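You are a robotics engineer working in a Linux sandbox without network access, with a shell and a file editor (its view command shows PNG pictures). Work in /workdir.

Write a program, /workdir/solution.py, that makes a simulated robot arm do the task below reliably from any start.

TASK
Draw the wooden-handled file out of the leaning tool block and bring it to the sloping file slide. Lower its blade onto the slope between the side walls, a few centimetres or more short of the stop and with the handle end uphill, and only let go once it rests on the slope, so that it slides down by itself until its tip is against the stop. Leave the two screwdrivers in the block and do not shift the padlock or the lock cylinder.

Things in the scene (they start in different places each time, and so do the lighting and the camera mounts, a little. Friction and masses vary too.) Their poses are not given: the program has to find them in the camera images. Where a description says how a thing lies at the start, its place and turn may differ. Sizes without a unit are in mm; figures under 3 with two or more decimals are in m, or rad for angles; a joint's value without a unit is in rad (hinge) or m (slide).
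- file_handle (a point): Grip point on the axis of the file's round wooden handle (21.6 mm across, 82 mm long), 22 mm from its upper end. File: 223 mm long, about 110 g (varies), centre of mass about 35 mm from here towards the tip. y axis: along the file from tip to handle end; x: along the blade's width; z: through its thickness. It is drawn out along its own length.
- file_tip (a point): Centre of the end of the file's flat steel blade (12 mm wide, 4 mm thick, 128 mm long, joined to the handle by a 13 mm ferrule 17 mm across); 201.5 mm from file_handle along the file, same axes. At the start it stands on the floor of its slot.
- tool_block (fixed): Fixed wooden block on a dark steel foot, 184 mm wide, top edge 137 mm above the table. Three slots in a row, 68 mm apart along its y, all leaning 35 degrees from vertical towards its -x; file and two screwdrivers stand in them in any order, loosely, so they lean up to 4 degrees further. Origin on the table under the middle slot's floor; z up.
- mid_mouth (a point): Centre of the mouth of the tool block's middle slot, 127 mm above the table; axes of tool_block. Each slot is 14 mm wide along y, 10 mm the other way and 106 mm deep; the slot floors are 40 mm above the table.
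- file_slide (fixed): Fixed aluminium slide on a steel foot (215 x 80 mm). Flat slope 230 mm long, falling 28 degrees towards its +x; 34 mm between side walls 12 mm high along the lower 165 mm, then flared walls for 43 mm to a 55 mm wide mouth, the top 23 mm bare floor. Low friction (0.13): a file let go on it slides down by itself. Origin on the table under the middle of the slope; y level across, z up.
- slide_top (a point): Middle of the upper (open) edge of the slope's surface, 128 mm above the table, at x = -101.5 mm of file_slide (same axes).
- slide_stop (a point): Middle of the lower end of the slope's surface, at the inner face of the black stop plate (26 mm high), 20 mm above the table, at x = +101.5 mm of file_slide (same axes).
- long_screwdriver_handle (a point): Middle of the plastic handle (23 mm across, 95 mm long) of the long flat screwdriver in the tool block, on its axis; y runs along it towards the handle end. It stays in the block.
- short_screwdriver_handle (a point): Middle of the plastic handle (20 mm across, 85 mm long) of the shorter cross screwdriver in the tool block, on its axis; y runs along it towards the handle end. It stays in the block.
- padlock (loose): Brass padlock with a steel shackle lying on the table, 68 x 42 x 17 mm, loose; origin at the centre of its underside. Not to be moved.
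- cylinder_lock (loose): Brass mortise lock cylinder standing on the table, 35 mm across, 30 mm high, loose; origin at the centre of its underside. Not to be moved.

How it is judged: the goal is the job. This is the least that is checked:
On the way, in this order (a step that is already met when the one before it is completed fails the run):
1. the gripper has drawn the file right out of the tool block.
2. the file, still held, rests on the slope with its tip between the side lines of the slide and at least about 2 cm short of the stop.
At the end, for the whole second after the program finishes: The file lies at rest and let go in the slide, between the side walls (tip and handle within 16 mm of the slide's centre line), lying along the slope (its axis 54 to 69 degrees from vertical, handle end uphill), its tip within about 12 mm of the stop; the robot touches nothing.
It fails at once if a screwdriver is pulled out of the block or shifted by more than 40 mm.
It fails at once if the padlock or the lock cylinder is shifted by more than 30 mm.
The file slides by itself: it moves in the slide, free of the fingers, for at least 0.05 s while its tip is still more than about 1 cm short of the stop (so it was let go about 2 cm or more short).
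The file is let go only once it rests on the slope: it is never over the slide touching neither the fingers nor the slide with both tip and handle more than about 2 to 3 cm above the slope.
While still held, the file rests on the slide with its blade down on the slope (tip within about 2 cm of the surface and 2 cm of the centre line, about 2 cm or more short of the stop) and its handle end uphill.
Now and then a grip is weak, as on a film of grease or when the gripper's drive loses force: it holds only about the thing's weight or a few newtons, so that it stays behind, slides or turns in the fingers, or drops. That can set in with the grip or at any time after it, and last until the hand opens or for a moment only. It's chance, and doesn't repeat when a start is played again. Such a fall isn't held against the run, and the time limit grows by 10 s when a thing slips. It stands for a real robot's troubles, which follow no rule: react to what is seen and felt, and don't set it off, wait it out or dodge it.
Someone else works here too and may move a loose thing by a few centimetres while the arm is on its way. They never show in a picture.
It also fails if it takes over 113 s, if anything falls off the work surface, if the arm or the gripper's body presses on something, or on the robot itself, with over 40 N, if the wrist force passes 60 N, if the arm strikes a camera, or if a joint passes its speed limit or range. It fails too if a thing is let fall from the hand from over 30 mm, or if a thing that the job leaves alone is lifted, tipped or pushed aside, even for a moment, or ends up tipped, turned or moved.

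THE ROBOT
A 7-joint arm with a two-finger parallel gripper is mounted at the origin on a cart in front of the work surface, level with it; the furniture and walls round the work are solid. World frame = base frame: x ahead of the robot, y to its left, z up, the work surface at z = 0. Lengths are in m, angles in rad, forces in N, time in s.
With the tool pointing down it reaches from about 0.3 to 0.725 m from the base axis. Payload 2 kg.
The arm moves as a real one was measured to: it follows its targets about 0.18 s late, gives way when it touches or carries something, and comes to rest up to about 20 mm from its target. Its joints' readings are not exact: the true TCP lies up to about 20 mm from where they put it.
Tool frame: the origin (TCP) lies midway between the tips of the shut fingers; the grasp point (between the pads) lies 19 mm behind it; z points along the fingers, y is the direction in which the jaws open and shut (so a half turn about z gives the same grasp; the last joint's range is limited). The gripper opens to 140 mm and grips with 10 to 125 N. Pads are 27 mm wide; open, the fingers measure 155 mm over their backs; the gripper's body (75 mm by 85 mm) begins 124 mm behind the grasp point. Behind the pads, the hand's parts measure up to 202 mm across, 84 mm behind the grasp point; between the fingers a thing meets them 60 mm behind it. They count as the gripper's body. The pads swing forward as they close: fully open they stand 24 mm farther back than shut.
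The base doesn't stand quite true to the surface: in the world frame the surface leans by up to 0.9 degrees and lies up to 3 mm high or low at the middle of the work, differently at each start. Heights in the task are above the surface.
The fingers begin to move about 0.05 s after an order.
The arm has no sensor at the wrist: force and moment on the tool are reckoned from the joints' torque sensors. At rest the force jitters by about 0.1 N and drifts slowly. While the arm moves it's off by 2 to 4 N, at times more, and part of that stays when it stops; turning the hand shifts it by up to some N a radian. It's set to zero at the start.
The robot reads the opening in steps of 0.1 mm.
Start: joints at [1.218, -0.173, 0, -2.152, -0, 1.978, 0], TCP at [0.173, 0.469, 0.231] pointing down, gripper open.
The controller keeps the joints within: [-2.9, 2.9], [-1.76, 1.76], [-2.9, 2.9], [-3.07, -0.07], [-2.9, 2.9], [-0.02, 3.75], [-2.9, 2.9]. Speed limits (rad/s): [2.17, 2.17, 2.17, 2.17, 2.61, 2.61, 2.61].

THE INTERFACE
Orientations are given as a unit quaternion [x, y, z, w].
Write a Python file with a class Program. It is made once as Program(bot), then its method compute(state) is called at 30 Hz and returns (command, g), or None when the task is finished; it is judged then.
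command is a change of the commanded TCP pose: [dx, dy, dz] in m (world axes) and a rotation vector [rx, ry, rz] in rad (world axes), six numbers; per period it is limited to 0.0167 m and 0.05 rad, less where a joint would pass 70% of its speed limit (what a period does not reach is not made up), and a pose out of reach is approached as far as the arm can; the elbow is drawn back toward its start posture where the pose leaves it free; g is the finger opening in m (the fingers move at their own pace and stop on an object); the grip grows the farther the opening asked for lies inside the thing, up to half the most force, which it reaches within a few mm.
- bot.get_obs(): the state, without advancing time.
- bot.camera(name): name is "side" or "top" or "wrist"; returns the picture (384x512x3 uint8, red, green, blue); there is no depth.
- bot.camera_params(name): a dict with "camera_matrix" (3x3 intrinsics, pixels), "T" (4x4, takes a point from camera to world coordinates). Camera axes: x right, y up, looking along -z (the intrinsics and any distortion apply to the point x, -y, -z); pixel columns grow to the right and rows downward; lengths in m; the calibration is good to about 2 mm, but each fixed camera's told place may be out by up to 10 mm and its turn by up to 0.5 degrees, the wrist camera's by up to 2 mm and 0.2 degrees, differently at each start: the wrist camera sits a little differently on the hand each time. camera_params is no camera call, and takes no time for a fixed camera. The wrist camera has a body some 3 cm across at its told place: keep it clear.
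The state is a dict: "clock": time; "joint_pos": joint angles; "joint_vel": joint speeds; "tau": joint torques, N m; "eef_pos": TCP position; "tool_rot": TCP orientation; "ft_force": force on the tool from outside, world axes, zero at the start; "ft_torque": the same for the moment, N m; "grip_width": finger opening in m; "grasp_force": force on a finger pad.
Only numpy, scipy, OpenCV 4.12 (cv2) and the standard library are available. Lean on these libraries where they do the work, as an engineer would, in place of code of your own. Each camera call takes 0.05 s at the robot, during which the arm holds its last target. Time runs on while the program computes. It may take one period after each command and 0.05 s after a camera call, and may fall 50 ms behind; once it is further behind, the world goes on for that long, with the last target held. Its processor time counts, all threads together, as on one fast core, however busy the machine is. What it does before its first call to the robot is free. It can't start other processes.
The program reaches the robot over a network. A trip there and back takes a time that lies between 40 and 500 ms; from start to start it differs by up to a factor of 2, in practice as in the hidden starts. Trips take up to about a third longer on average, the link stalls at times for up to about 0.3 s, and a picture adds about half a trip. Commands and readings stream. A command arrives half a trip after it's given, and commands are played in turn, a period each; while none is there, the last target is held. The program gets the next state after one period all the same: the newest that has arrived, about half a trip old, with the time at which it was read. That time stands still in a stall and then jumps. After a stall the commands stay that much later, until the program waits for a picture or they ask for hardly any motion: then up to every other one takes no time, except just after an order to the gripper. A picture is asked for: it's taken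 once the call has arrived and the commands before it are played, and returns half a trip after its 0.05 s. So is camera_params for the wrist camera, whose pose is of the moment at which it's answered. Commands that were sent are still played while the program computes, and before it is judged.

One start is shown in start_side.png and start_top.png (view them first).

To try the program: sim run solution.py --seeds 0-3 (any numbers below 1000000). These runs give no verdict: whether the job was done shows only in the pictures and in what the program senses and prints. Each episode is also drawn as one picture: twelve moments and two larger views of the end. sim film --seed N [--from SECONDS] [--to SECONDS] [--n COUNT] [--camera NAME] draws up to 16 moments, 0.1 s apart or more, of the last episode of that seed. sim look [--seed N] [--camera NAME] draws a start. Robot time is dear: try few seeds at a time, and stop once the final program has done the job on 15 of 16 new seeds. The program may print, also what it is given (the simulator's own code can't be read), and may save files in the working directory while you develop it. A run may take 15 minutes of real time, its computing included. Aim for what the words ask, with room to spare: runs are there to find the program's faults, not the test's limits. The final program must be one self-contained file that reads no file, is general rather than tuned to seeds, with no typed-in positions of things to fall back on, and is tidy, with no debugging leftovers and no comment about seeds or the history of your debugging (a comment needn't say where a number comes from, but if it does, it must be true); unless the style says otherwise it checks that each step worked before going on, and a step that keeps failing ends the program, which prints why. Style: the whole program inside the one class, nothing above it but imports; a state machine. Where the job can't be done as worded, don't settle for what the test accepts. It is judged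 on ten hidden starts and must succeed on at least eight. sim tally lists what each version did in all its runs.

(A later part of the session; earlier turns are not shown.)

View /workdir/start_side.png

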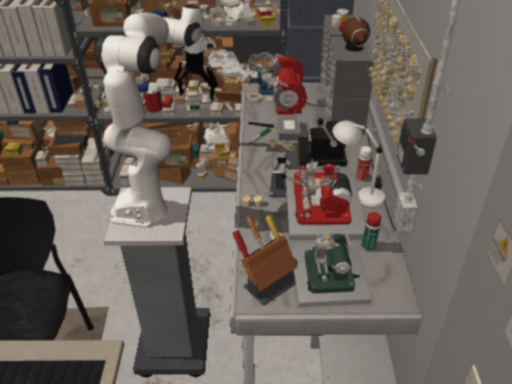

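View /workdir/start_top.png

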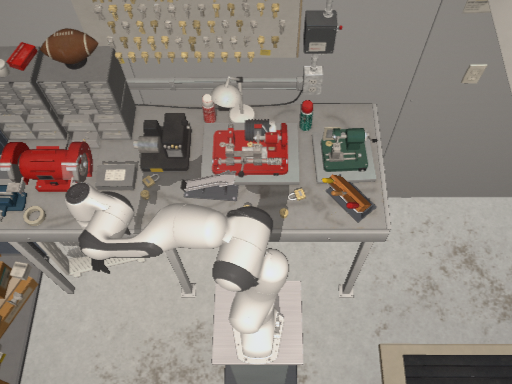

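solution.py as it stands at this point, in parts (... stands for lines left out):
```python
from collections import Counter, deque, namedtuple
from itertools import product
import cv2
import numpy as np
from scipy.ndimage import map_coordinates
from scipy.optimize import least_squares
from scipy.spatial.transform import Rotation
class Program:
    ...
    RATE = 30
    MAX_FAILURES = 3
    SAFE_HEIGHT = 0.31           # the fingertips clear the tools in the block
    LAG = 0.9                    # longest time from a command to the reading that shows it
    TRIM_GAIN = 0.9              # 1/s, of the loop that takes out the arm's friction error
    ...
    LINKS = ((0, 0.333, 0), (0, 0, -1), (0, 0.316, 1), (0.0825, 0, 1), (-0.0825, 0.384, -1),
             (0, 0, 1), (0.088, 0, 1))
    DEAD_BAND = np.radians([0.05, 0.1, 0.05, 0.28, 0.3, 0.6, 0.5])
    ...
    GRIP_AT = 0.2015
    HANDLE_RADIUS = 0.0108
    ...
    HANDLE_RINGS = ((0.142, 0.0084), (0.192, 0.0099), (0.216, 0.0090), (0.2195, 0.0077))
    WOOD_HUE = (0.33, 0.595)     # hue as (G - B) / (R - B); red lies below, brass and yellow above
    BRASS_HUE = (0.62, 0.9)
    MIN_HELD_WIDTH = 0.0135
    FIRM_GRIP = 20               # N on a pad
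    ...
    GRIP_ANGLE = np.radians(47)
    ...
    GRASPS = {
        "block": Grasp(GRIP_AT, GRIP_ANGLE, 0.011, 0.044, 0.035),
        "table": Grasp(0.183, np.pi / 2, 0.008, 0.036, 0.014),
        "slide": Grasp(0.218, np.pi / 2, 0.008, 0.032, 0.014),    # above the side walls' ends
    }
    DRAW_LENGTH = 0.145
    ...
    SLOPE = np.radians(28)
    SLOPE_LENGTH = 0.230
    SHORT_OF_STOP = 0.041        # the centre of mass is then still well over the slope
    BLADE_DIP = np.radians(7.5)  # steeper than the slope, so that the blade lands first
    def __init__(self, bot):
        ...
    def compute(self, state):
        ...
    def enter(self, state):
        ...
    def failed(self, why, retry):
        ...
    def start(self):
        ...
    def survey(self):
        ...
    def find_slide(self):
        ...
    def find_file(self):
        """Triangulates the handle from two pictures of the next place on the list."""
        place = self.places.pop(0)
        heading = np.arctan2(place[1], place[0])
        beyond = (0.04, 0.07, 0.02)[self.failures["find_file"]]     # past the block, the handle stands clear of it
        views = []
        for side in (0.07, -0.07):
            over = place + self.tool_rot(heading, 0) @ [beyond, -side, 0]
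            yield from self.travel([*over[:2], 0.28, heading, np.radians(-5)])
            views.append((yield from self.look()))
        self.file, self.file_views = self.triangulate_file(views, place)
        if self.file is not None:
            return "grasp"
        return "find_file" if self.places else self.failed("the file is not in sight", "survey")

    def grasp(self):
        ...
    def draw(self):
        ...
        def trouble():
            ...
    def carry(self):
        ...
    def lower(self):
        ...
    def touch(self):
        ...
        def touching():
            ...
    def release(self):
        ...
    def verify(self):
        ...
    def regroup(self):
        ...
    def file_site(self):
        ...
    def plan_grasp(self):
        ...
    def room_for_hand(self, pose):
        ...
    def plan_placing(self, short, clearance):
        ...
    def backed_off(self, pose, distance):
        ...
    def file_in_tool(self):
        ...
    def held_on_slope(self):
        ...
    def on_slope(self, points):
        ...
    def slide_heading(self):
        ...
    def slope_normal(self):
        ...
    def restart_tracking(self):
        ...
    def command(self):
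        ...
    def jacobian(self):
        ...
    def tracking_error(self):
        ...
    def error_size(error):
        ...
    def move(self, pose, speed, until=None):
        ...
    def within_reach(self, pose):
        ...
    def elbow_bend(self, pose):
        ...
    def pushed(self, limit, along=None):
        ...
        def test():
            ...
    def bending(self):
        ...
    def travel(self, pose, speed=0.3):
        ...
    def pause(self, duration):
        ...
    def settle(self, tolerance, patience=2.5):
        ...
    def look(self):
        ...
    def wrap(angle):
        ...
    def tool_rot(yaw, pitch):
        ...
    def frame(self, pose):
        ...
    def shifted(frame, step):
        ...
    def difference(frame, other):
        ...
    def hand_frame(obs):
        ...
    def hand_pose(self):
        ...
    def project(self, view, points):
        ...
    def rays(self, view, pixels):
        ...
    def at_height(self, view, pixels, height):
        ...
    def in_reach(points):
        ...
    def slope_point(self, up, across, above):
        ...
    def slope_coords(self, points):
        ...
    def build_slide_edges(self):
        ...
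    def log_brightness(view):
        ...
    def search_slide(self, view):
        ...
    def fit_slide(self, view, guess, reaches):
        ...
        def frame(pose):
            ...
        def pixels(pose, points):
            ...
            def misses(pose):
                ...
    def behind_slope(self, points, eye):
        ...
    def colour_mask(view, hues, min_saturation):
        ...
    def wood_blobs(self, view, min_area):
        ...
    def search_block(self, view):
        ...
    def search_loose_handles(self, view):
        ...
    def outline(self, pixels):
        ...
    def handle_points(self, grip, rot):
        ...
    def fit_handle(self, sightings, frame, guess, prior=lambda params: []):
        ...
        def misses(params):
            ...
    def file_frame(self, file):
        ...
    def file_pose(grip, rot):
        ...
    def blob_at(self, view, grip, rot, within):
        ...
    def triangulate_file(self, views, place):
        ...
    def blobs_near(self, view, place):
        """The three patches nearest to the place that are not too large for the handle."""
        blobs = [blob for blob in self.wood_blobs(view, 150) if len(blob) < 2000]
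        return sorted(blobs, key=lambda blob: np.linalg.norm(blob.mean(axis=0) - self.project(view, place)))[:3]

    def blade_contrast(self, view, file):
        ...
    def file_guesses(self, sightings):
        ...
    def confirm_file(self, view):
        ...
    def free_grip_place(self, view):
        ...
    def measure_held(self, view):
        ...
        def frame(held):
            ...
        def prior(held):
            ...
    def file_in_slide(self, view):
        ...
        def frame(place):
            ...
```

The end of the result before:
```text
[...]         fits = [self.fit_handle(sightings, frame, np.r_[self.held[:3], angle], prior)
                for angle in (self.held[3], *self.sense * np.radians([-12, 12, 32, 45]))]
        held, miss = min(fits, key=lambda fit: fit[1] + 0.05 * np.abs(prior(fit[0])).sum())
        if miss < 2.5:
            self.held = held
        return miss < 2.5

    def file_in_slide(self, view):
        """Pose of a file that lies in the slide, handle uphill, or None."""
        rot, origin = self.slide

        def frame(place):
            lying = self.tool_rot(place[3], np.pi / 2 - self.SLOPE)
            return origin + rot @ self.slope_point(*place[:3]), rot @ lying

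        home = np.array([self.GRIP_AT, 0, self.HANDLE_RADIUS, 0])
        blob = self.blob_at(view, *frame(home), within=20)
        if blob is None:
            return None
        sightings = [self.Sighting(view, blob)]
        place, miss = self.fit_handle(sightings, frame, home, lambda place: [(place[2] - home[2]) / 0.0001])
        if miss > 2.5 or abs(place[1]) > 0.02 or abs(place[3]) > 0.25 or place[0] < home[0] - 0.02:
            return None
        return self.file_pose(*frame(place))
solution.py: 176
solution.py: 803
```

```bash
cd /workdir && python3 - <<'E'
s=open('solution.py').read()
s=s.replace('''        beyond = (0.04, 0.07, 0.02)[self.failures["find_file"]]     # past the block, the handle stands clear of it
''','''        # Seen from a little past the block, the handle stands clear of it.
        beyond = (0.04, 0.07, 0.02)[self.failures["find_file"]]
''')
s=s.replace('''        return sorted(blobs, key=lambda blob: np.linalg.norm(blob.mean(axis=0) - self.project(view, place)))[:3]
''','''        pixel = self.project(view, place)
        return sorted(blobs, key=lambda blob: np.linalg.norm(blob.mean(axis=0) - pixel))[:3]
''')
open('solution.py','w').write(s)
E
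awk 'length>110{print FILENAME": "FNR}' solution.py; python3 -m pyflakes solution.py; time sim run solution.py --seeds 4
```

```text
seed 4: ran (73.23 s, 0.54 s of it while the program computed)
  peaks (forces smoothed over 0.04 s; joint_speed as a share of its limit): {'wrist_N': 2.84, 'joint_speed': 0.37}
  printed:
    'grasp' failed: there is no firm grip on the handle. Going to 'regroup'.
    The file lies in the slide with its tip at the stop.
seed 4 drawn, picture: /workdir/pics/film_34_4.png
1 run

real	2m4.404s
user	0m0.028s
sys	0m0.014s
```

View /workdir/pics/film_34_4.png

```bash
cd /workdir && sim tally | tail -15
```

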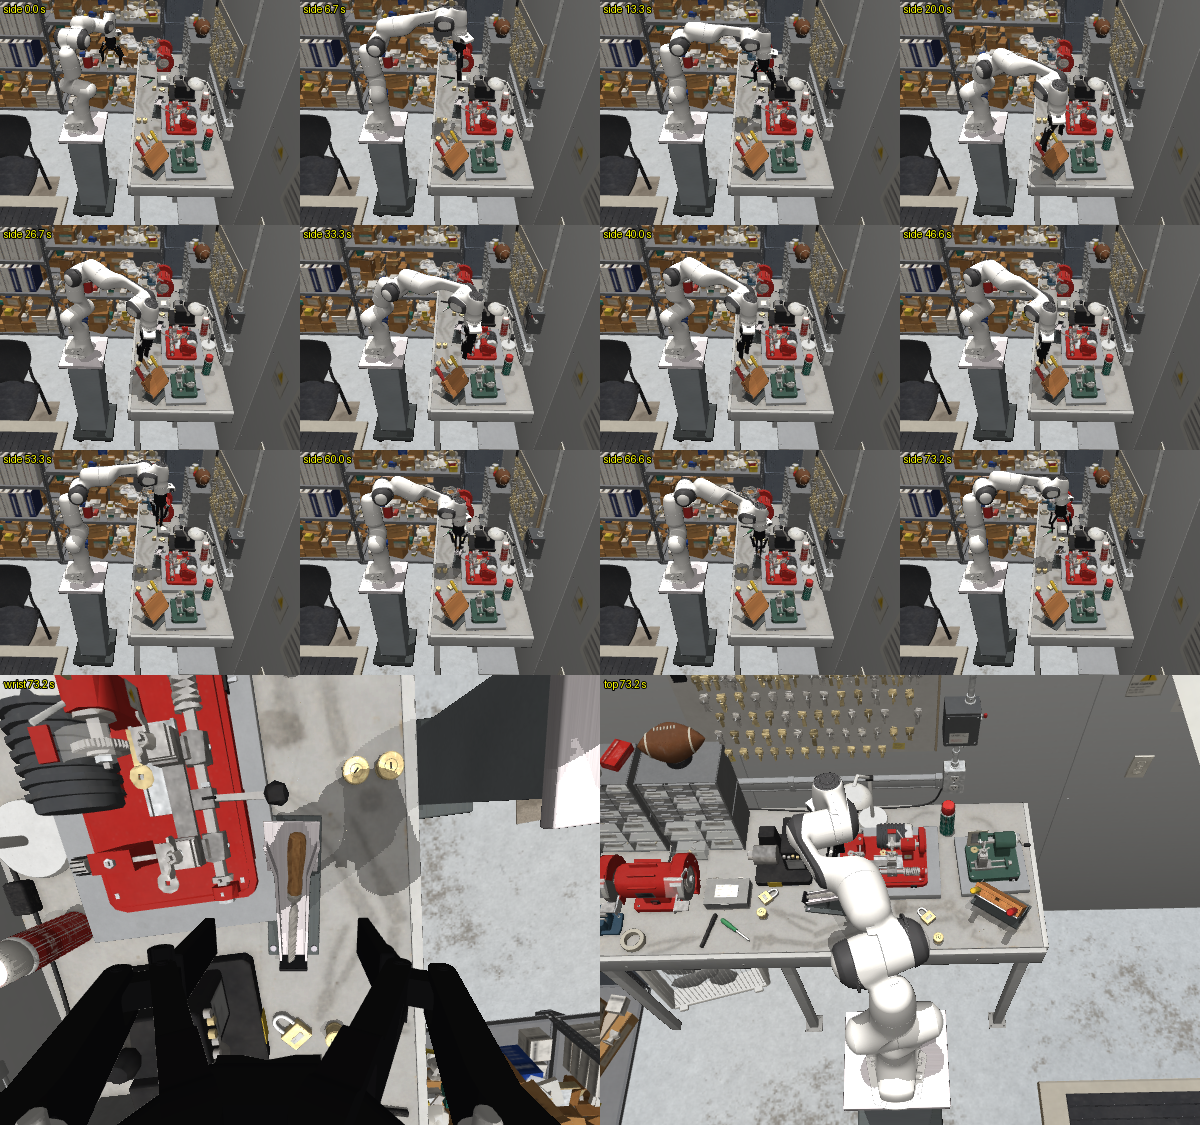

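```text
versions 1-1: 1 runs
version 2, dev/p1.py: 1 runs, on seeds 0; peak wrist force 2 N, highest fall 0 mm, largest shift of a thing to be left alone 0 mm
version 3, dev/run.py: 1 runs, on seeds 0; peak wrist force 3 N, highest fall 2 mm, largest shift of a thing to be left alone 0 mm
version 4, dev/run.py: 6 runs, on seeds 1-6; peak wrist force 6 N, highest fall 2 mm, largest shift of a thing to be left alone 0 mm
version 5, dev/run.py: 8 runs, on seeds 7-14; peak wrist force 37 N, highest fall 6 mm, largest shift of a thing to be left alone 0 mm
version 6, dev/run.py: 4 runs, on seeds 10-13; peak wrist force 58 N, highest fall 787 mm, largest shift of a thing to be left alone 11 mm
version 7, dev/run.py: 2 runs, on seeds 10,13; peak wrist force 3 N, highest fall 20 mm, largest shift of a thing to be left alone 0 mm
version 8, dev/run.py: 2 runs, on seeds 10,13; peak wrist force 5 N, highest fall 15 mm, largest shift of a thing to be left alone 0 mm
version 9, dev/run.py: 2 runs, on seeds 11,14; peak wrist force 8 N, highest fall 3 mm, largest shift of a thing to be left alone 0 mm
version 10, dev/run.py: 1 runs, on seeds 12; peak wrist force 10 N, highest fall 7 mm, largest shift of a thing to be left alone 0 mm
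version 11, dev/run.py: 2 runs, on seeds 4,7; peak wrist force 3 N, highest fall 1320 mm, largest shift of a thing to be left alone 0 mm
version 12, dev/run.py: 3 runs, on seeds 4,8-9; peak wrist force 13 N, highest fall 767 mm, largest shift of a thing to be left alone 22 mm
version 13, solution.py as it stands: 1 runs, on seeds 4; peak wrist force 3 N, highest fall 3 mm, largest shift of a thing to be left alone 0 mm
```

```bash
cd /workdir && sim film --seed 4 --from 25 --to 32 --n 12 --camera wrist; time sim run solution.py --seeds 100-103
```

```text
picture: /workdir/pics/part_3_4.png
seed 100: ran (58.61 s, 0.38 s of it while the program computed)
  peaks (forces smoothed over 0.04 s; joint_speed as a share of its limit): {'wrist_N': 2.64, 'joint_speed': 0.44}
  printed:
    The file lies in the slide with its tip at the stop.
seed 101: ran (56.26 s, 0.55 s of it while the program computed)
  peaks (forces smoothed over 0.04 s; joint_speed as a share of its limit): {'wrist_N': 3.04, 'joint_speed': 0.37}
  printed:
    The file lies in the slide with its tip at the stop.
seed 102: ran (56.65 s, 0.69 s of it while the program computed)
  peaks (forces smoothed over 0.04 s; joint_speed as a share of its limit): {'wrist_N': 3.51, 'joint_speed': 0.37}
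  printed:
    The file lies in the slide with its tip at the stop.
seed 103: ran (58.73 s, 0.33 s of it while the program computed)
  peaks (forces smoothed over 0.04 s; joint_speed as a share of its limit): {'wrist_N': 2.85, 'joint_speed': 0.37}
  printed:
    The file lies in the slide with its tip at the stop.
seed 100 drawn, picture: /workdir/pics/film_38_100.png
seed 101 drawn, picture: /workdir/pics/film_38_101.png
seed 102 drawn, picture: /workdir/pics/film_38_102.png
seed 103 drawn, picture: /workdir/pics/film_38_103.png
4 run

real	1m44.419s
user	0m0.031s
sys	0m0.009s
```

View /workdir/pics/part_3_4.png

```bash
cd /workdir && sim film --seed 101 --from 46 --to 53 --n 16 --camera wrist; python3 - <<'E'
import cv2,numpy as np
ims=[cv2.imread(f'pics/film_38_{s}.png')[675:] for s in range(100,104)]
cv2.imwrite('m.png',np.vstack(ims))
E
```

View /workdir/m.png

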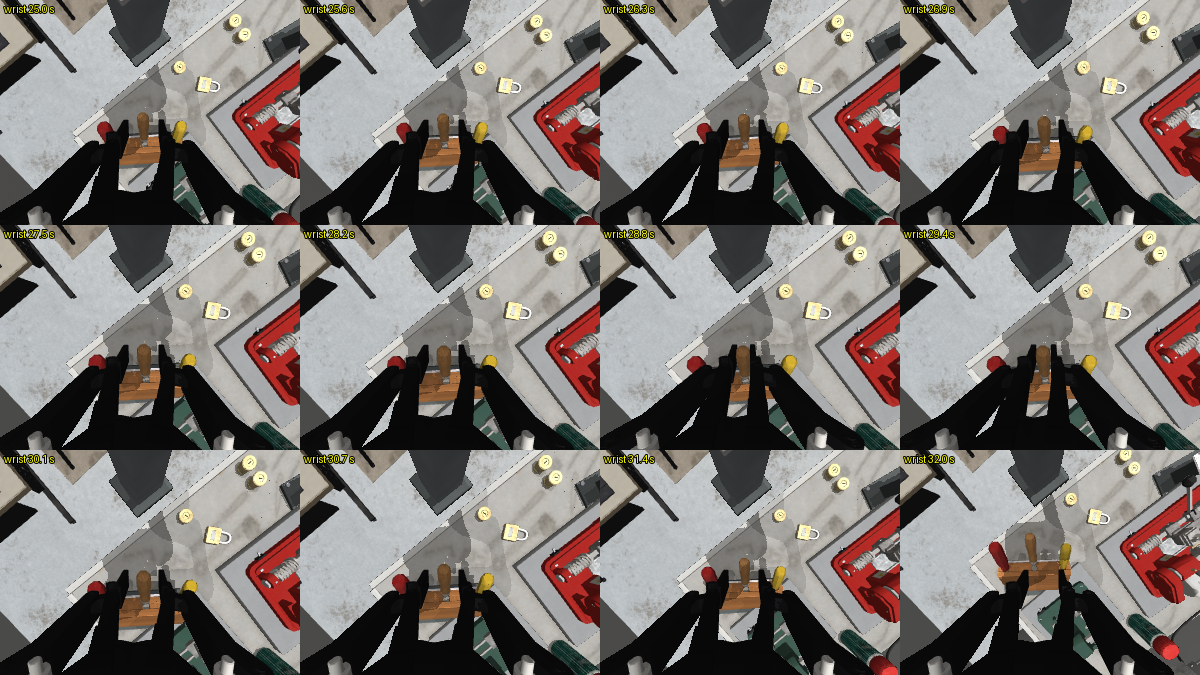

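```text
picture: /workdir/pics/part_4_101.png
```

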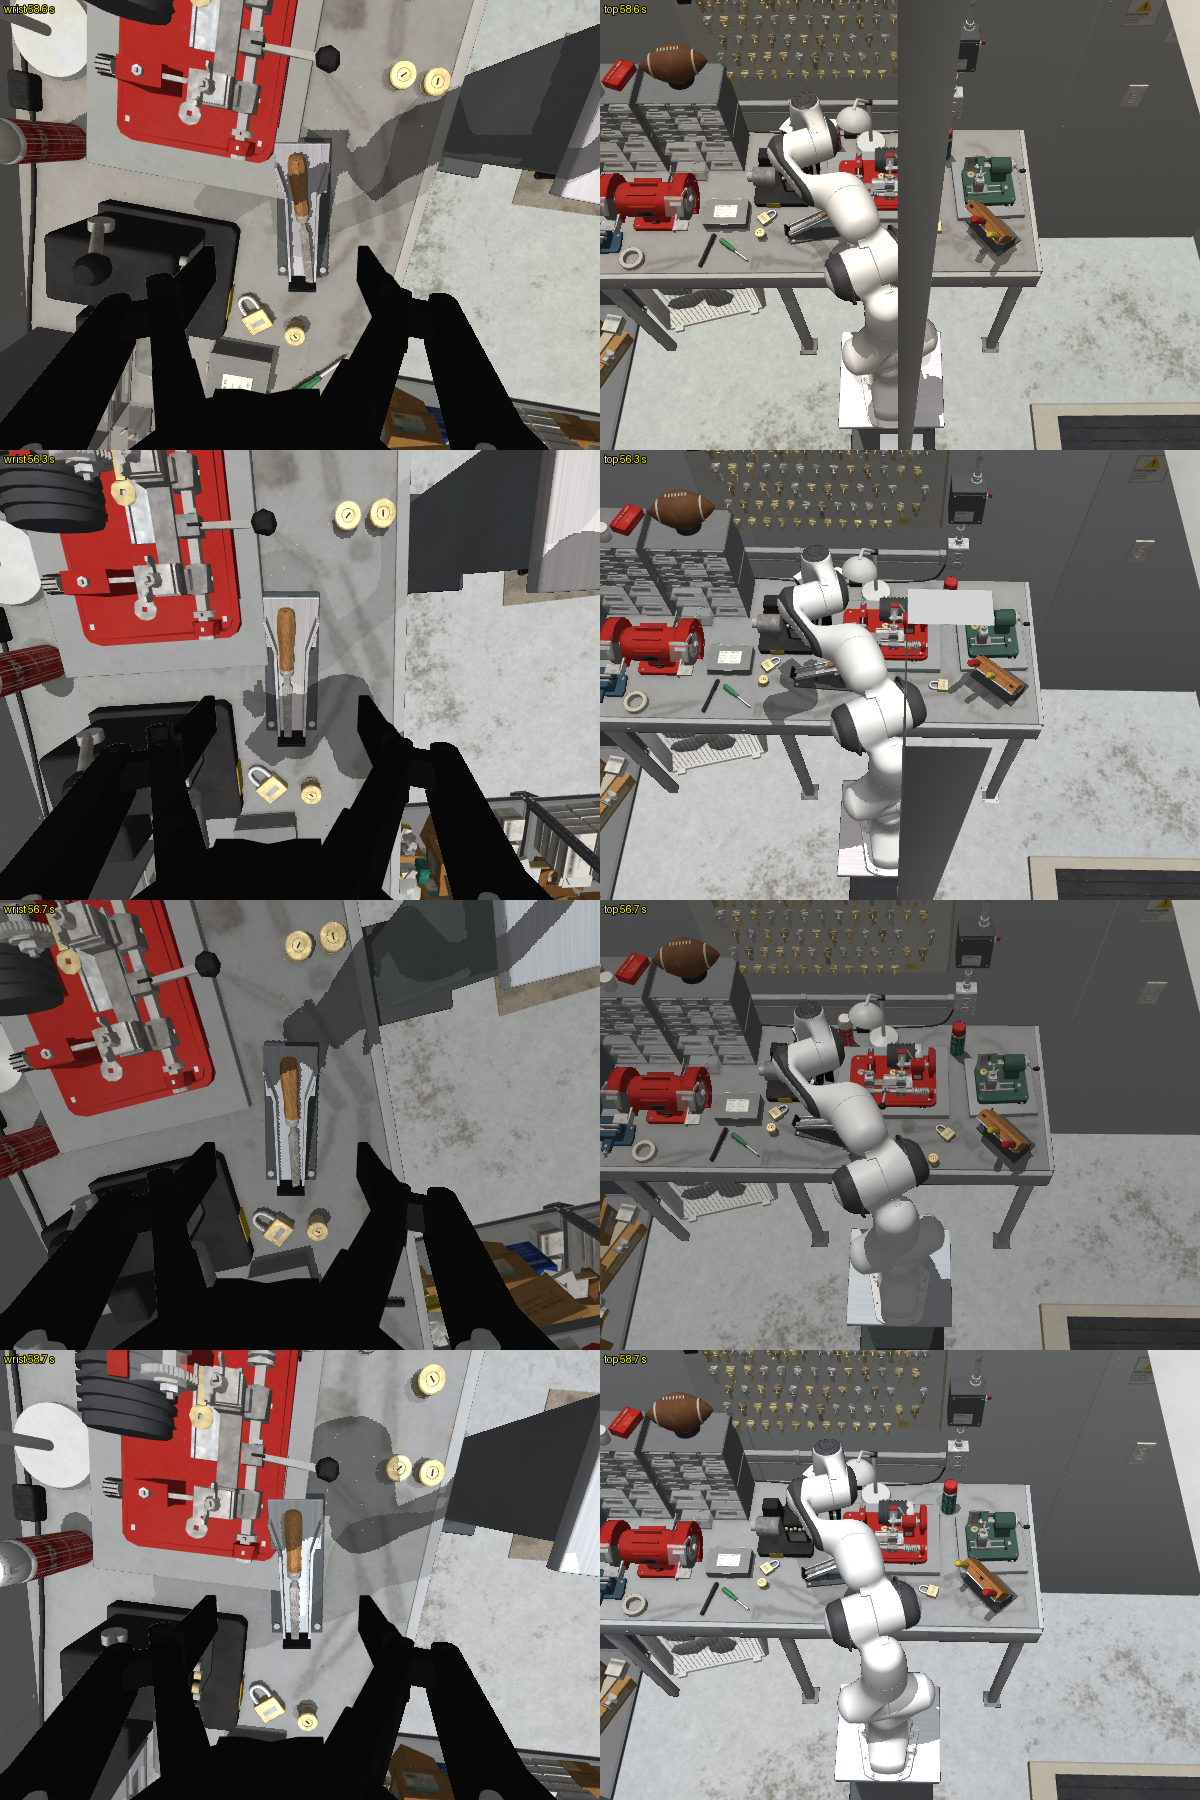

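View /workdir/pics/part_4_101.png

```bash
cd /workdir && sim run solution.py --seeds 104-109; sim tally | tail -1
```

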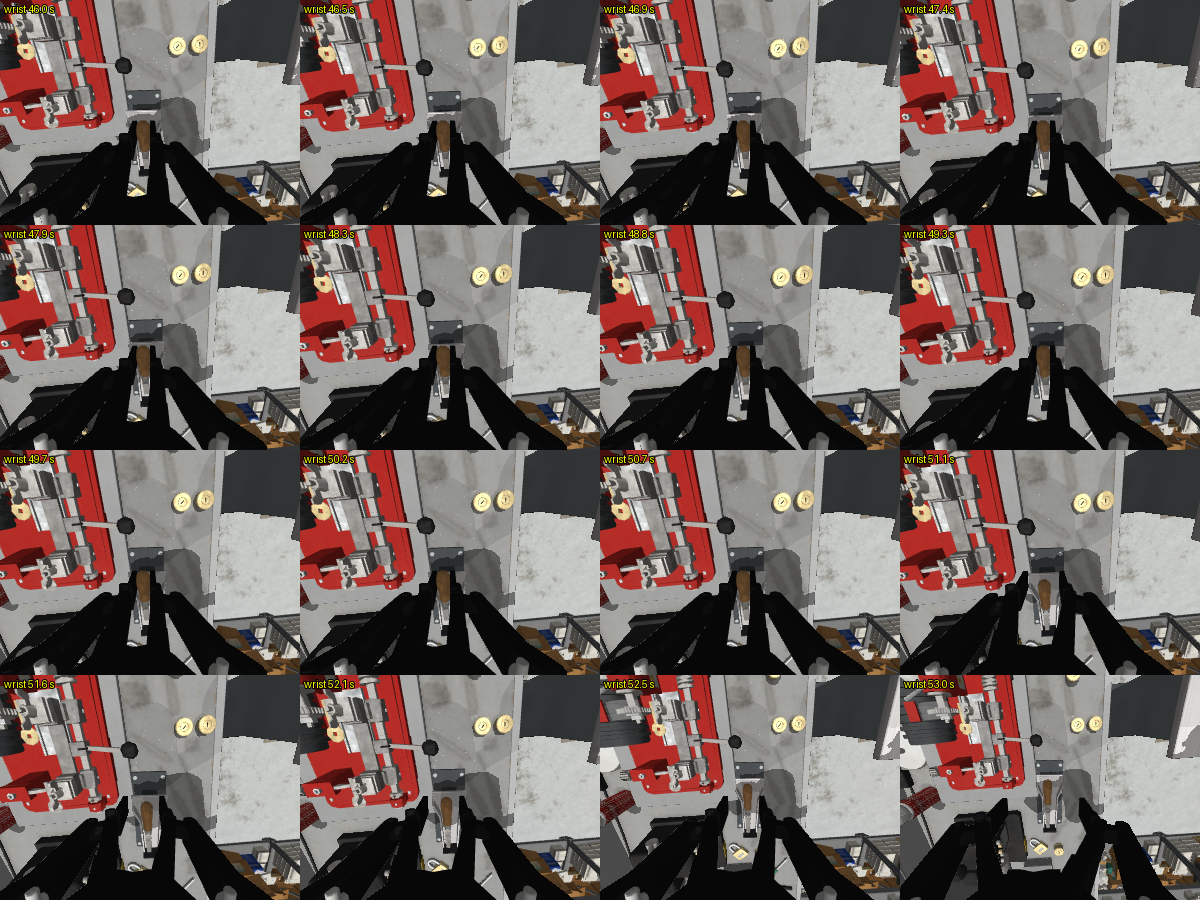

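```text
seed 104: ran (55.16 s, 0.27 s of it while the program computed)
  peaks (forces smoothed over 0.04 s; joint_speed as a share of its limit): {'wrist_N': 2.98, 'joint_speed': 0.41}
  printed:
    The file lies in the slide with its tip at the stop.
seed 105: ran (53.38 s, 0.46 s of it while the program computed)
  peaks (forces smoothed over 0.04 s; joint_speed as a share of its limit): {'wrist_N': 2.94, 'joint_speed': 0.37}
  printed:
    The file lies in the slide with its tip at the stop.
seed 106: ran (56.79 s, 0.35 s of it while the program computed)
  peaks (forces smoothed over 0.04 s; joint_speed as a share of its limit): {'wrist_N': 2.48, 'joint_speed': 0.39}
  printed:
    The file lies in the slide with its tip at the stop.
seed 107: ran (56.73 s, 0.69 s of it while the program computed)
  peaks (forces smoothed over 0.04 s; joint_speed as a share of its limit): {'wrist_N': 2.72, 'joint_speed': 0.41}
  printed:
    The file lies in the slide with its tip at the stop.
seed 108: ran (58.6 s, 0.22 s of it while the program computed)
  peaks (forces smoothed over 0.04 s; joint_speed as a share of its limit): {'wrist_N': 2.96, 'joint_speed': 0.38}
  printed:
    The file lies in the slide with its tip at the stop.
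seed 109: ran (58.78 s, 0.48 s of it while the program computed)
  peaks (forces smoothed over 0.04 s; joint_speed as a share of its limit): {'wrist_N': 3.04, 'joint_speed': 0.38}
  printed:
    The file lies in the slide with its tip at the stop.
seed 104 drawn, picture: /workdir/pics/film_44_104.png
seed 105 drawn, picture: /workdir/pics/film_44_105.png
seed 106 drawn, picture: /workdir/pics/film_44_106.png
seed 107 drawn, picture: /workdir/pics/film_44_107.png
seed 108 drawn, picture: /workdir/pics/film_44_108.png
seed 109 drawn, picture: /workdir/pics/film_44_109.png
6 run
version 13, solution.py as it stands: 11 runs, on seeds 4,100-109; peak wrist force 4 N, highest fall 10 mm, largest shift of a thing to be left alone 0 mm
```

```bash
cd /workdir && sim run solution.py --seeds 110-115; sim tally | tail -1; python3 - <<'E'
import cv2,numpy as np,glob
rows=[]
for s in range(104,116):
    im=cv2.imread(sorted(glob.glob(f'pics/film_*_{s}.png'))[-1])[675:]
    rows.append(np.hstack([cv2.resize(im[90:330,220:380],None,fx=1.5,fy=1.5),cv2.resize(im[150:330,900:1060],(320,360))]))
cv2.imwrite('m.png',np.vstack([np.hstack(rows[i:i+3]) for i in range(0,12,3)]))
E
```

View /workdir/m.png

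```text
seed 110: ran (58.68 s, 0.51 s of it while the program computed)
  peaks (forces smoothed over 0.04 s; joint_speed as a share of its limit): {'wrist_N': 2.9, 'joint_speed': 0.37}
  printed:
    The file lies in the slide with its tip at the stop.
seed 111: ran (58.27 s, 0.38 s of it while the program computed)
  peaks (forces smoothed over 0.04 s; joint_speed as a share of its limit): {'wrist_N': 3.74, 'joint_speed': 0.38}
  printed:
    The file lies in the slide with its tip at the stop.
seed 112: ran (58.11 s, 0.51 s of it while the program computed)
  peaks (forces smoothed over 0.04 s; joint_speed as a share of its limit): {'wrist_N': 2.84, 'joint_speed': 0.43}
  printed:
    The file lies in the slide with its tip at the stop.
seed 113: ran (73.63 s, 0.42 s of it while the program computed)
  peaks (forces smoothed over 0.04 s; joint_speed as a share of its limit): {'wrist_N': 3.13, 'joint_speed': 0.38}
  printed:
    'grasp' failed: there is no firm grip on the handle. Going to 'regroup'.
    The file lies in the slide with its tip at the stop.
seed 114: ran (55.77 s, 0.57 s of it while the program computed)
  peaks (forces smoothed over 0.04 s; joint_speed as a share of its limit): {'wrist_N': 3.18, 'joint_speed': 0.37}
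  printed:
    The file lies in the slide with its tip at the stop.
seed 115: ran (54.18 s, 0.44 s of it while the program computed)
  peaks (forces smoothed over 0.04 s; joint_speed as a share of its limit): {'wrist_N': 3.07, 'joint_speed': 0.37}
  printed:
    The file lies in the slide with its tip at the stop.
seed 110 drawn, picture: /workdir/pics/film_50_110.png
seed 111 drawn, picture: /workdir/pics/film_50_111.png
seed 112 drawn, picture: /workdir/pics/film_50_112.png
seed 113 drawn, picture: /workdir/pics/film_50_113.png
seed 114 drawn, picture: /workdir/pics/film_50_114.png
seed 115 drawn, picture: /workdir/pics/film_50_115.png
6 run
version 13, solution.py as it stands: 17 runs, on seeds 4,100-115; peak wrist force 4 N, highest fall 10 mm, largest shift of a thing to be left alone 0 mm
```

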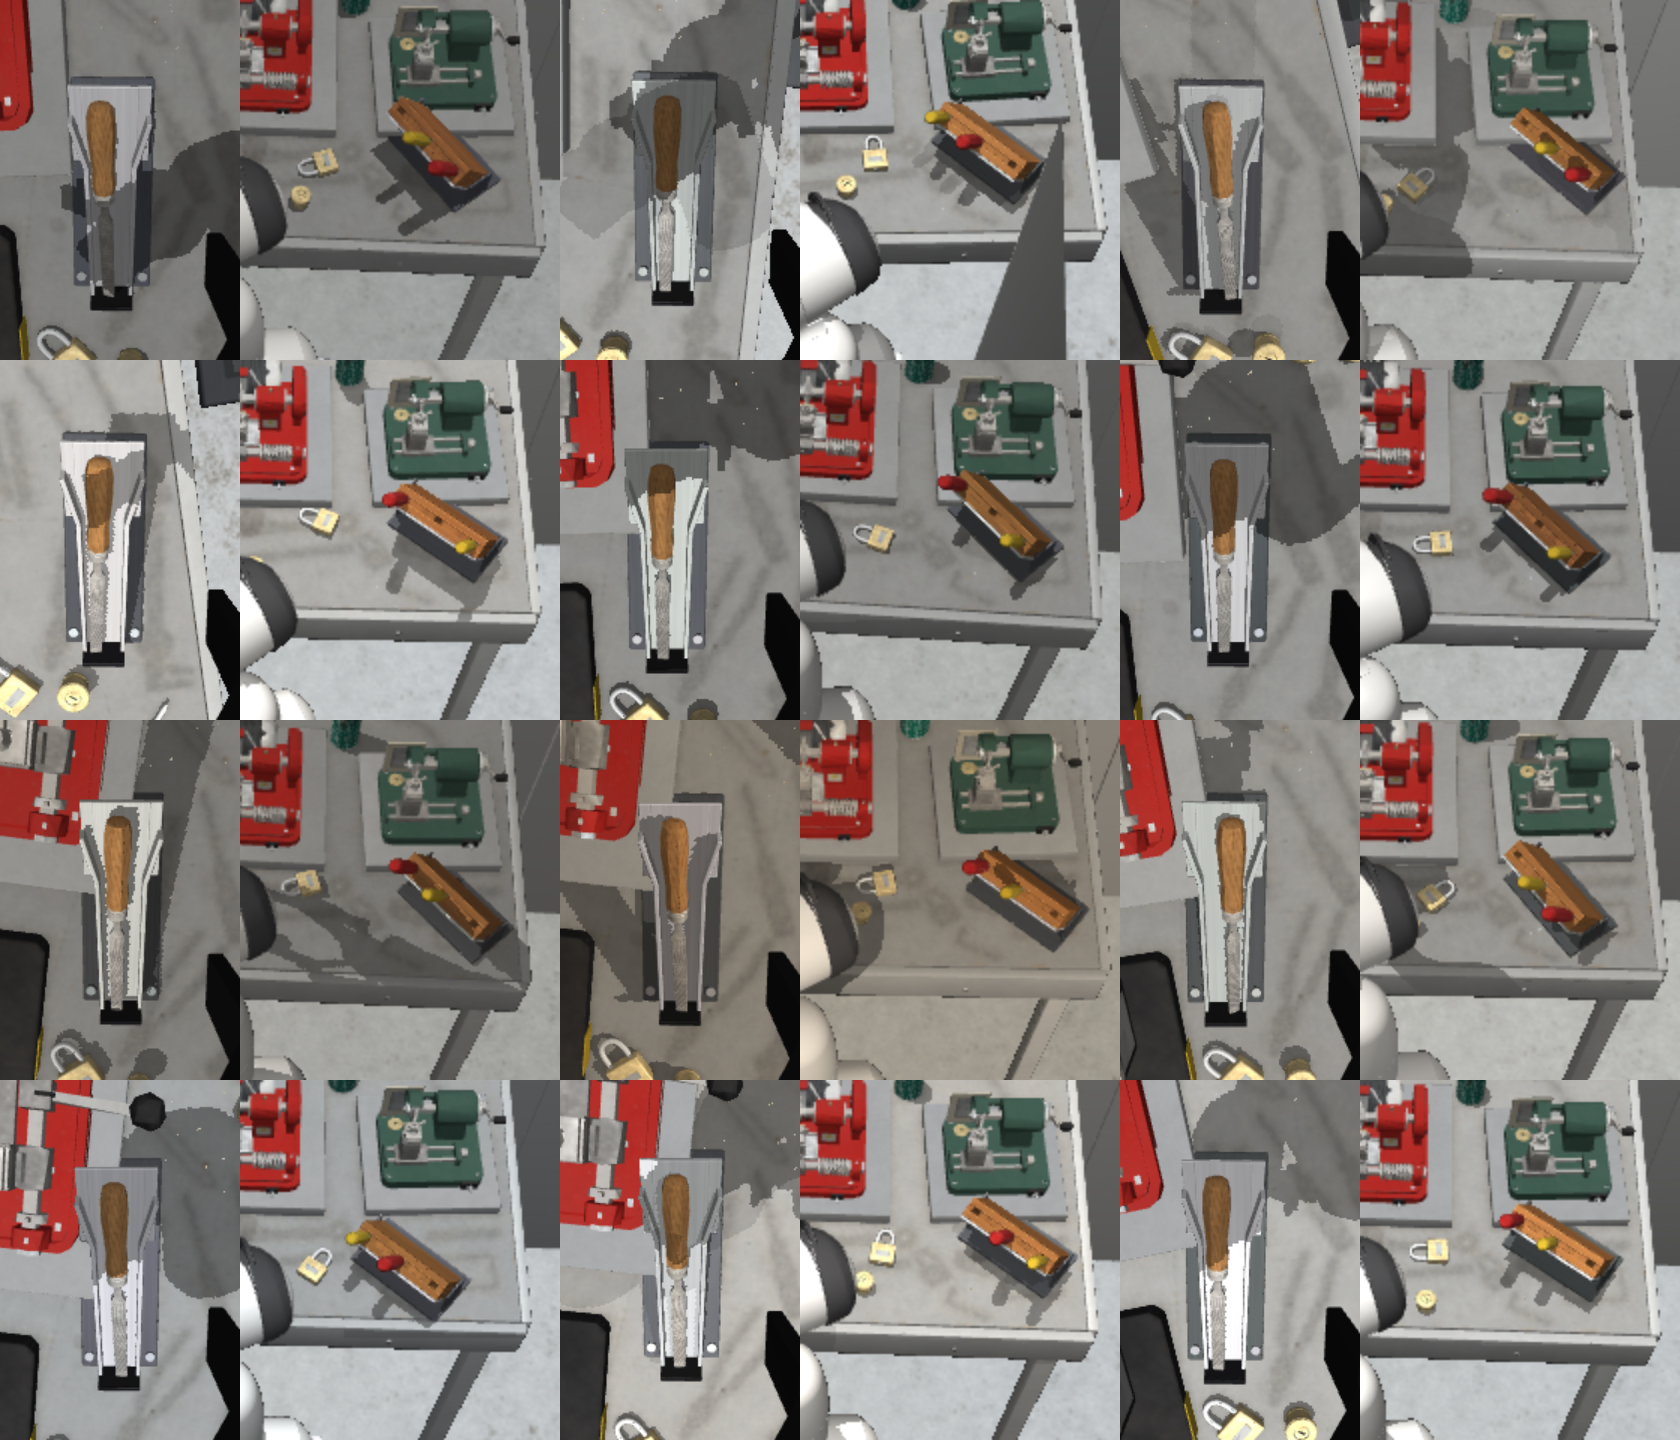

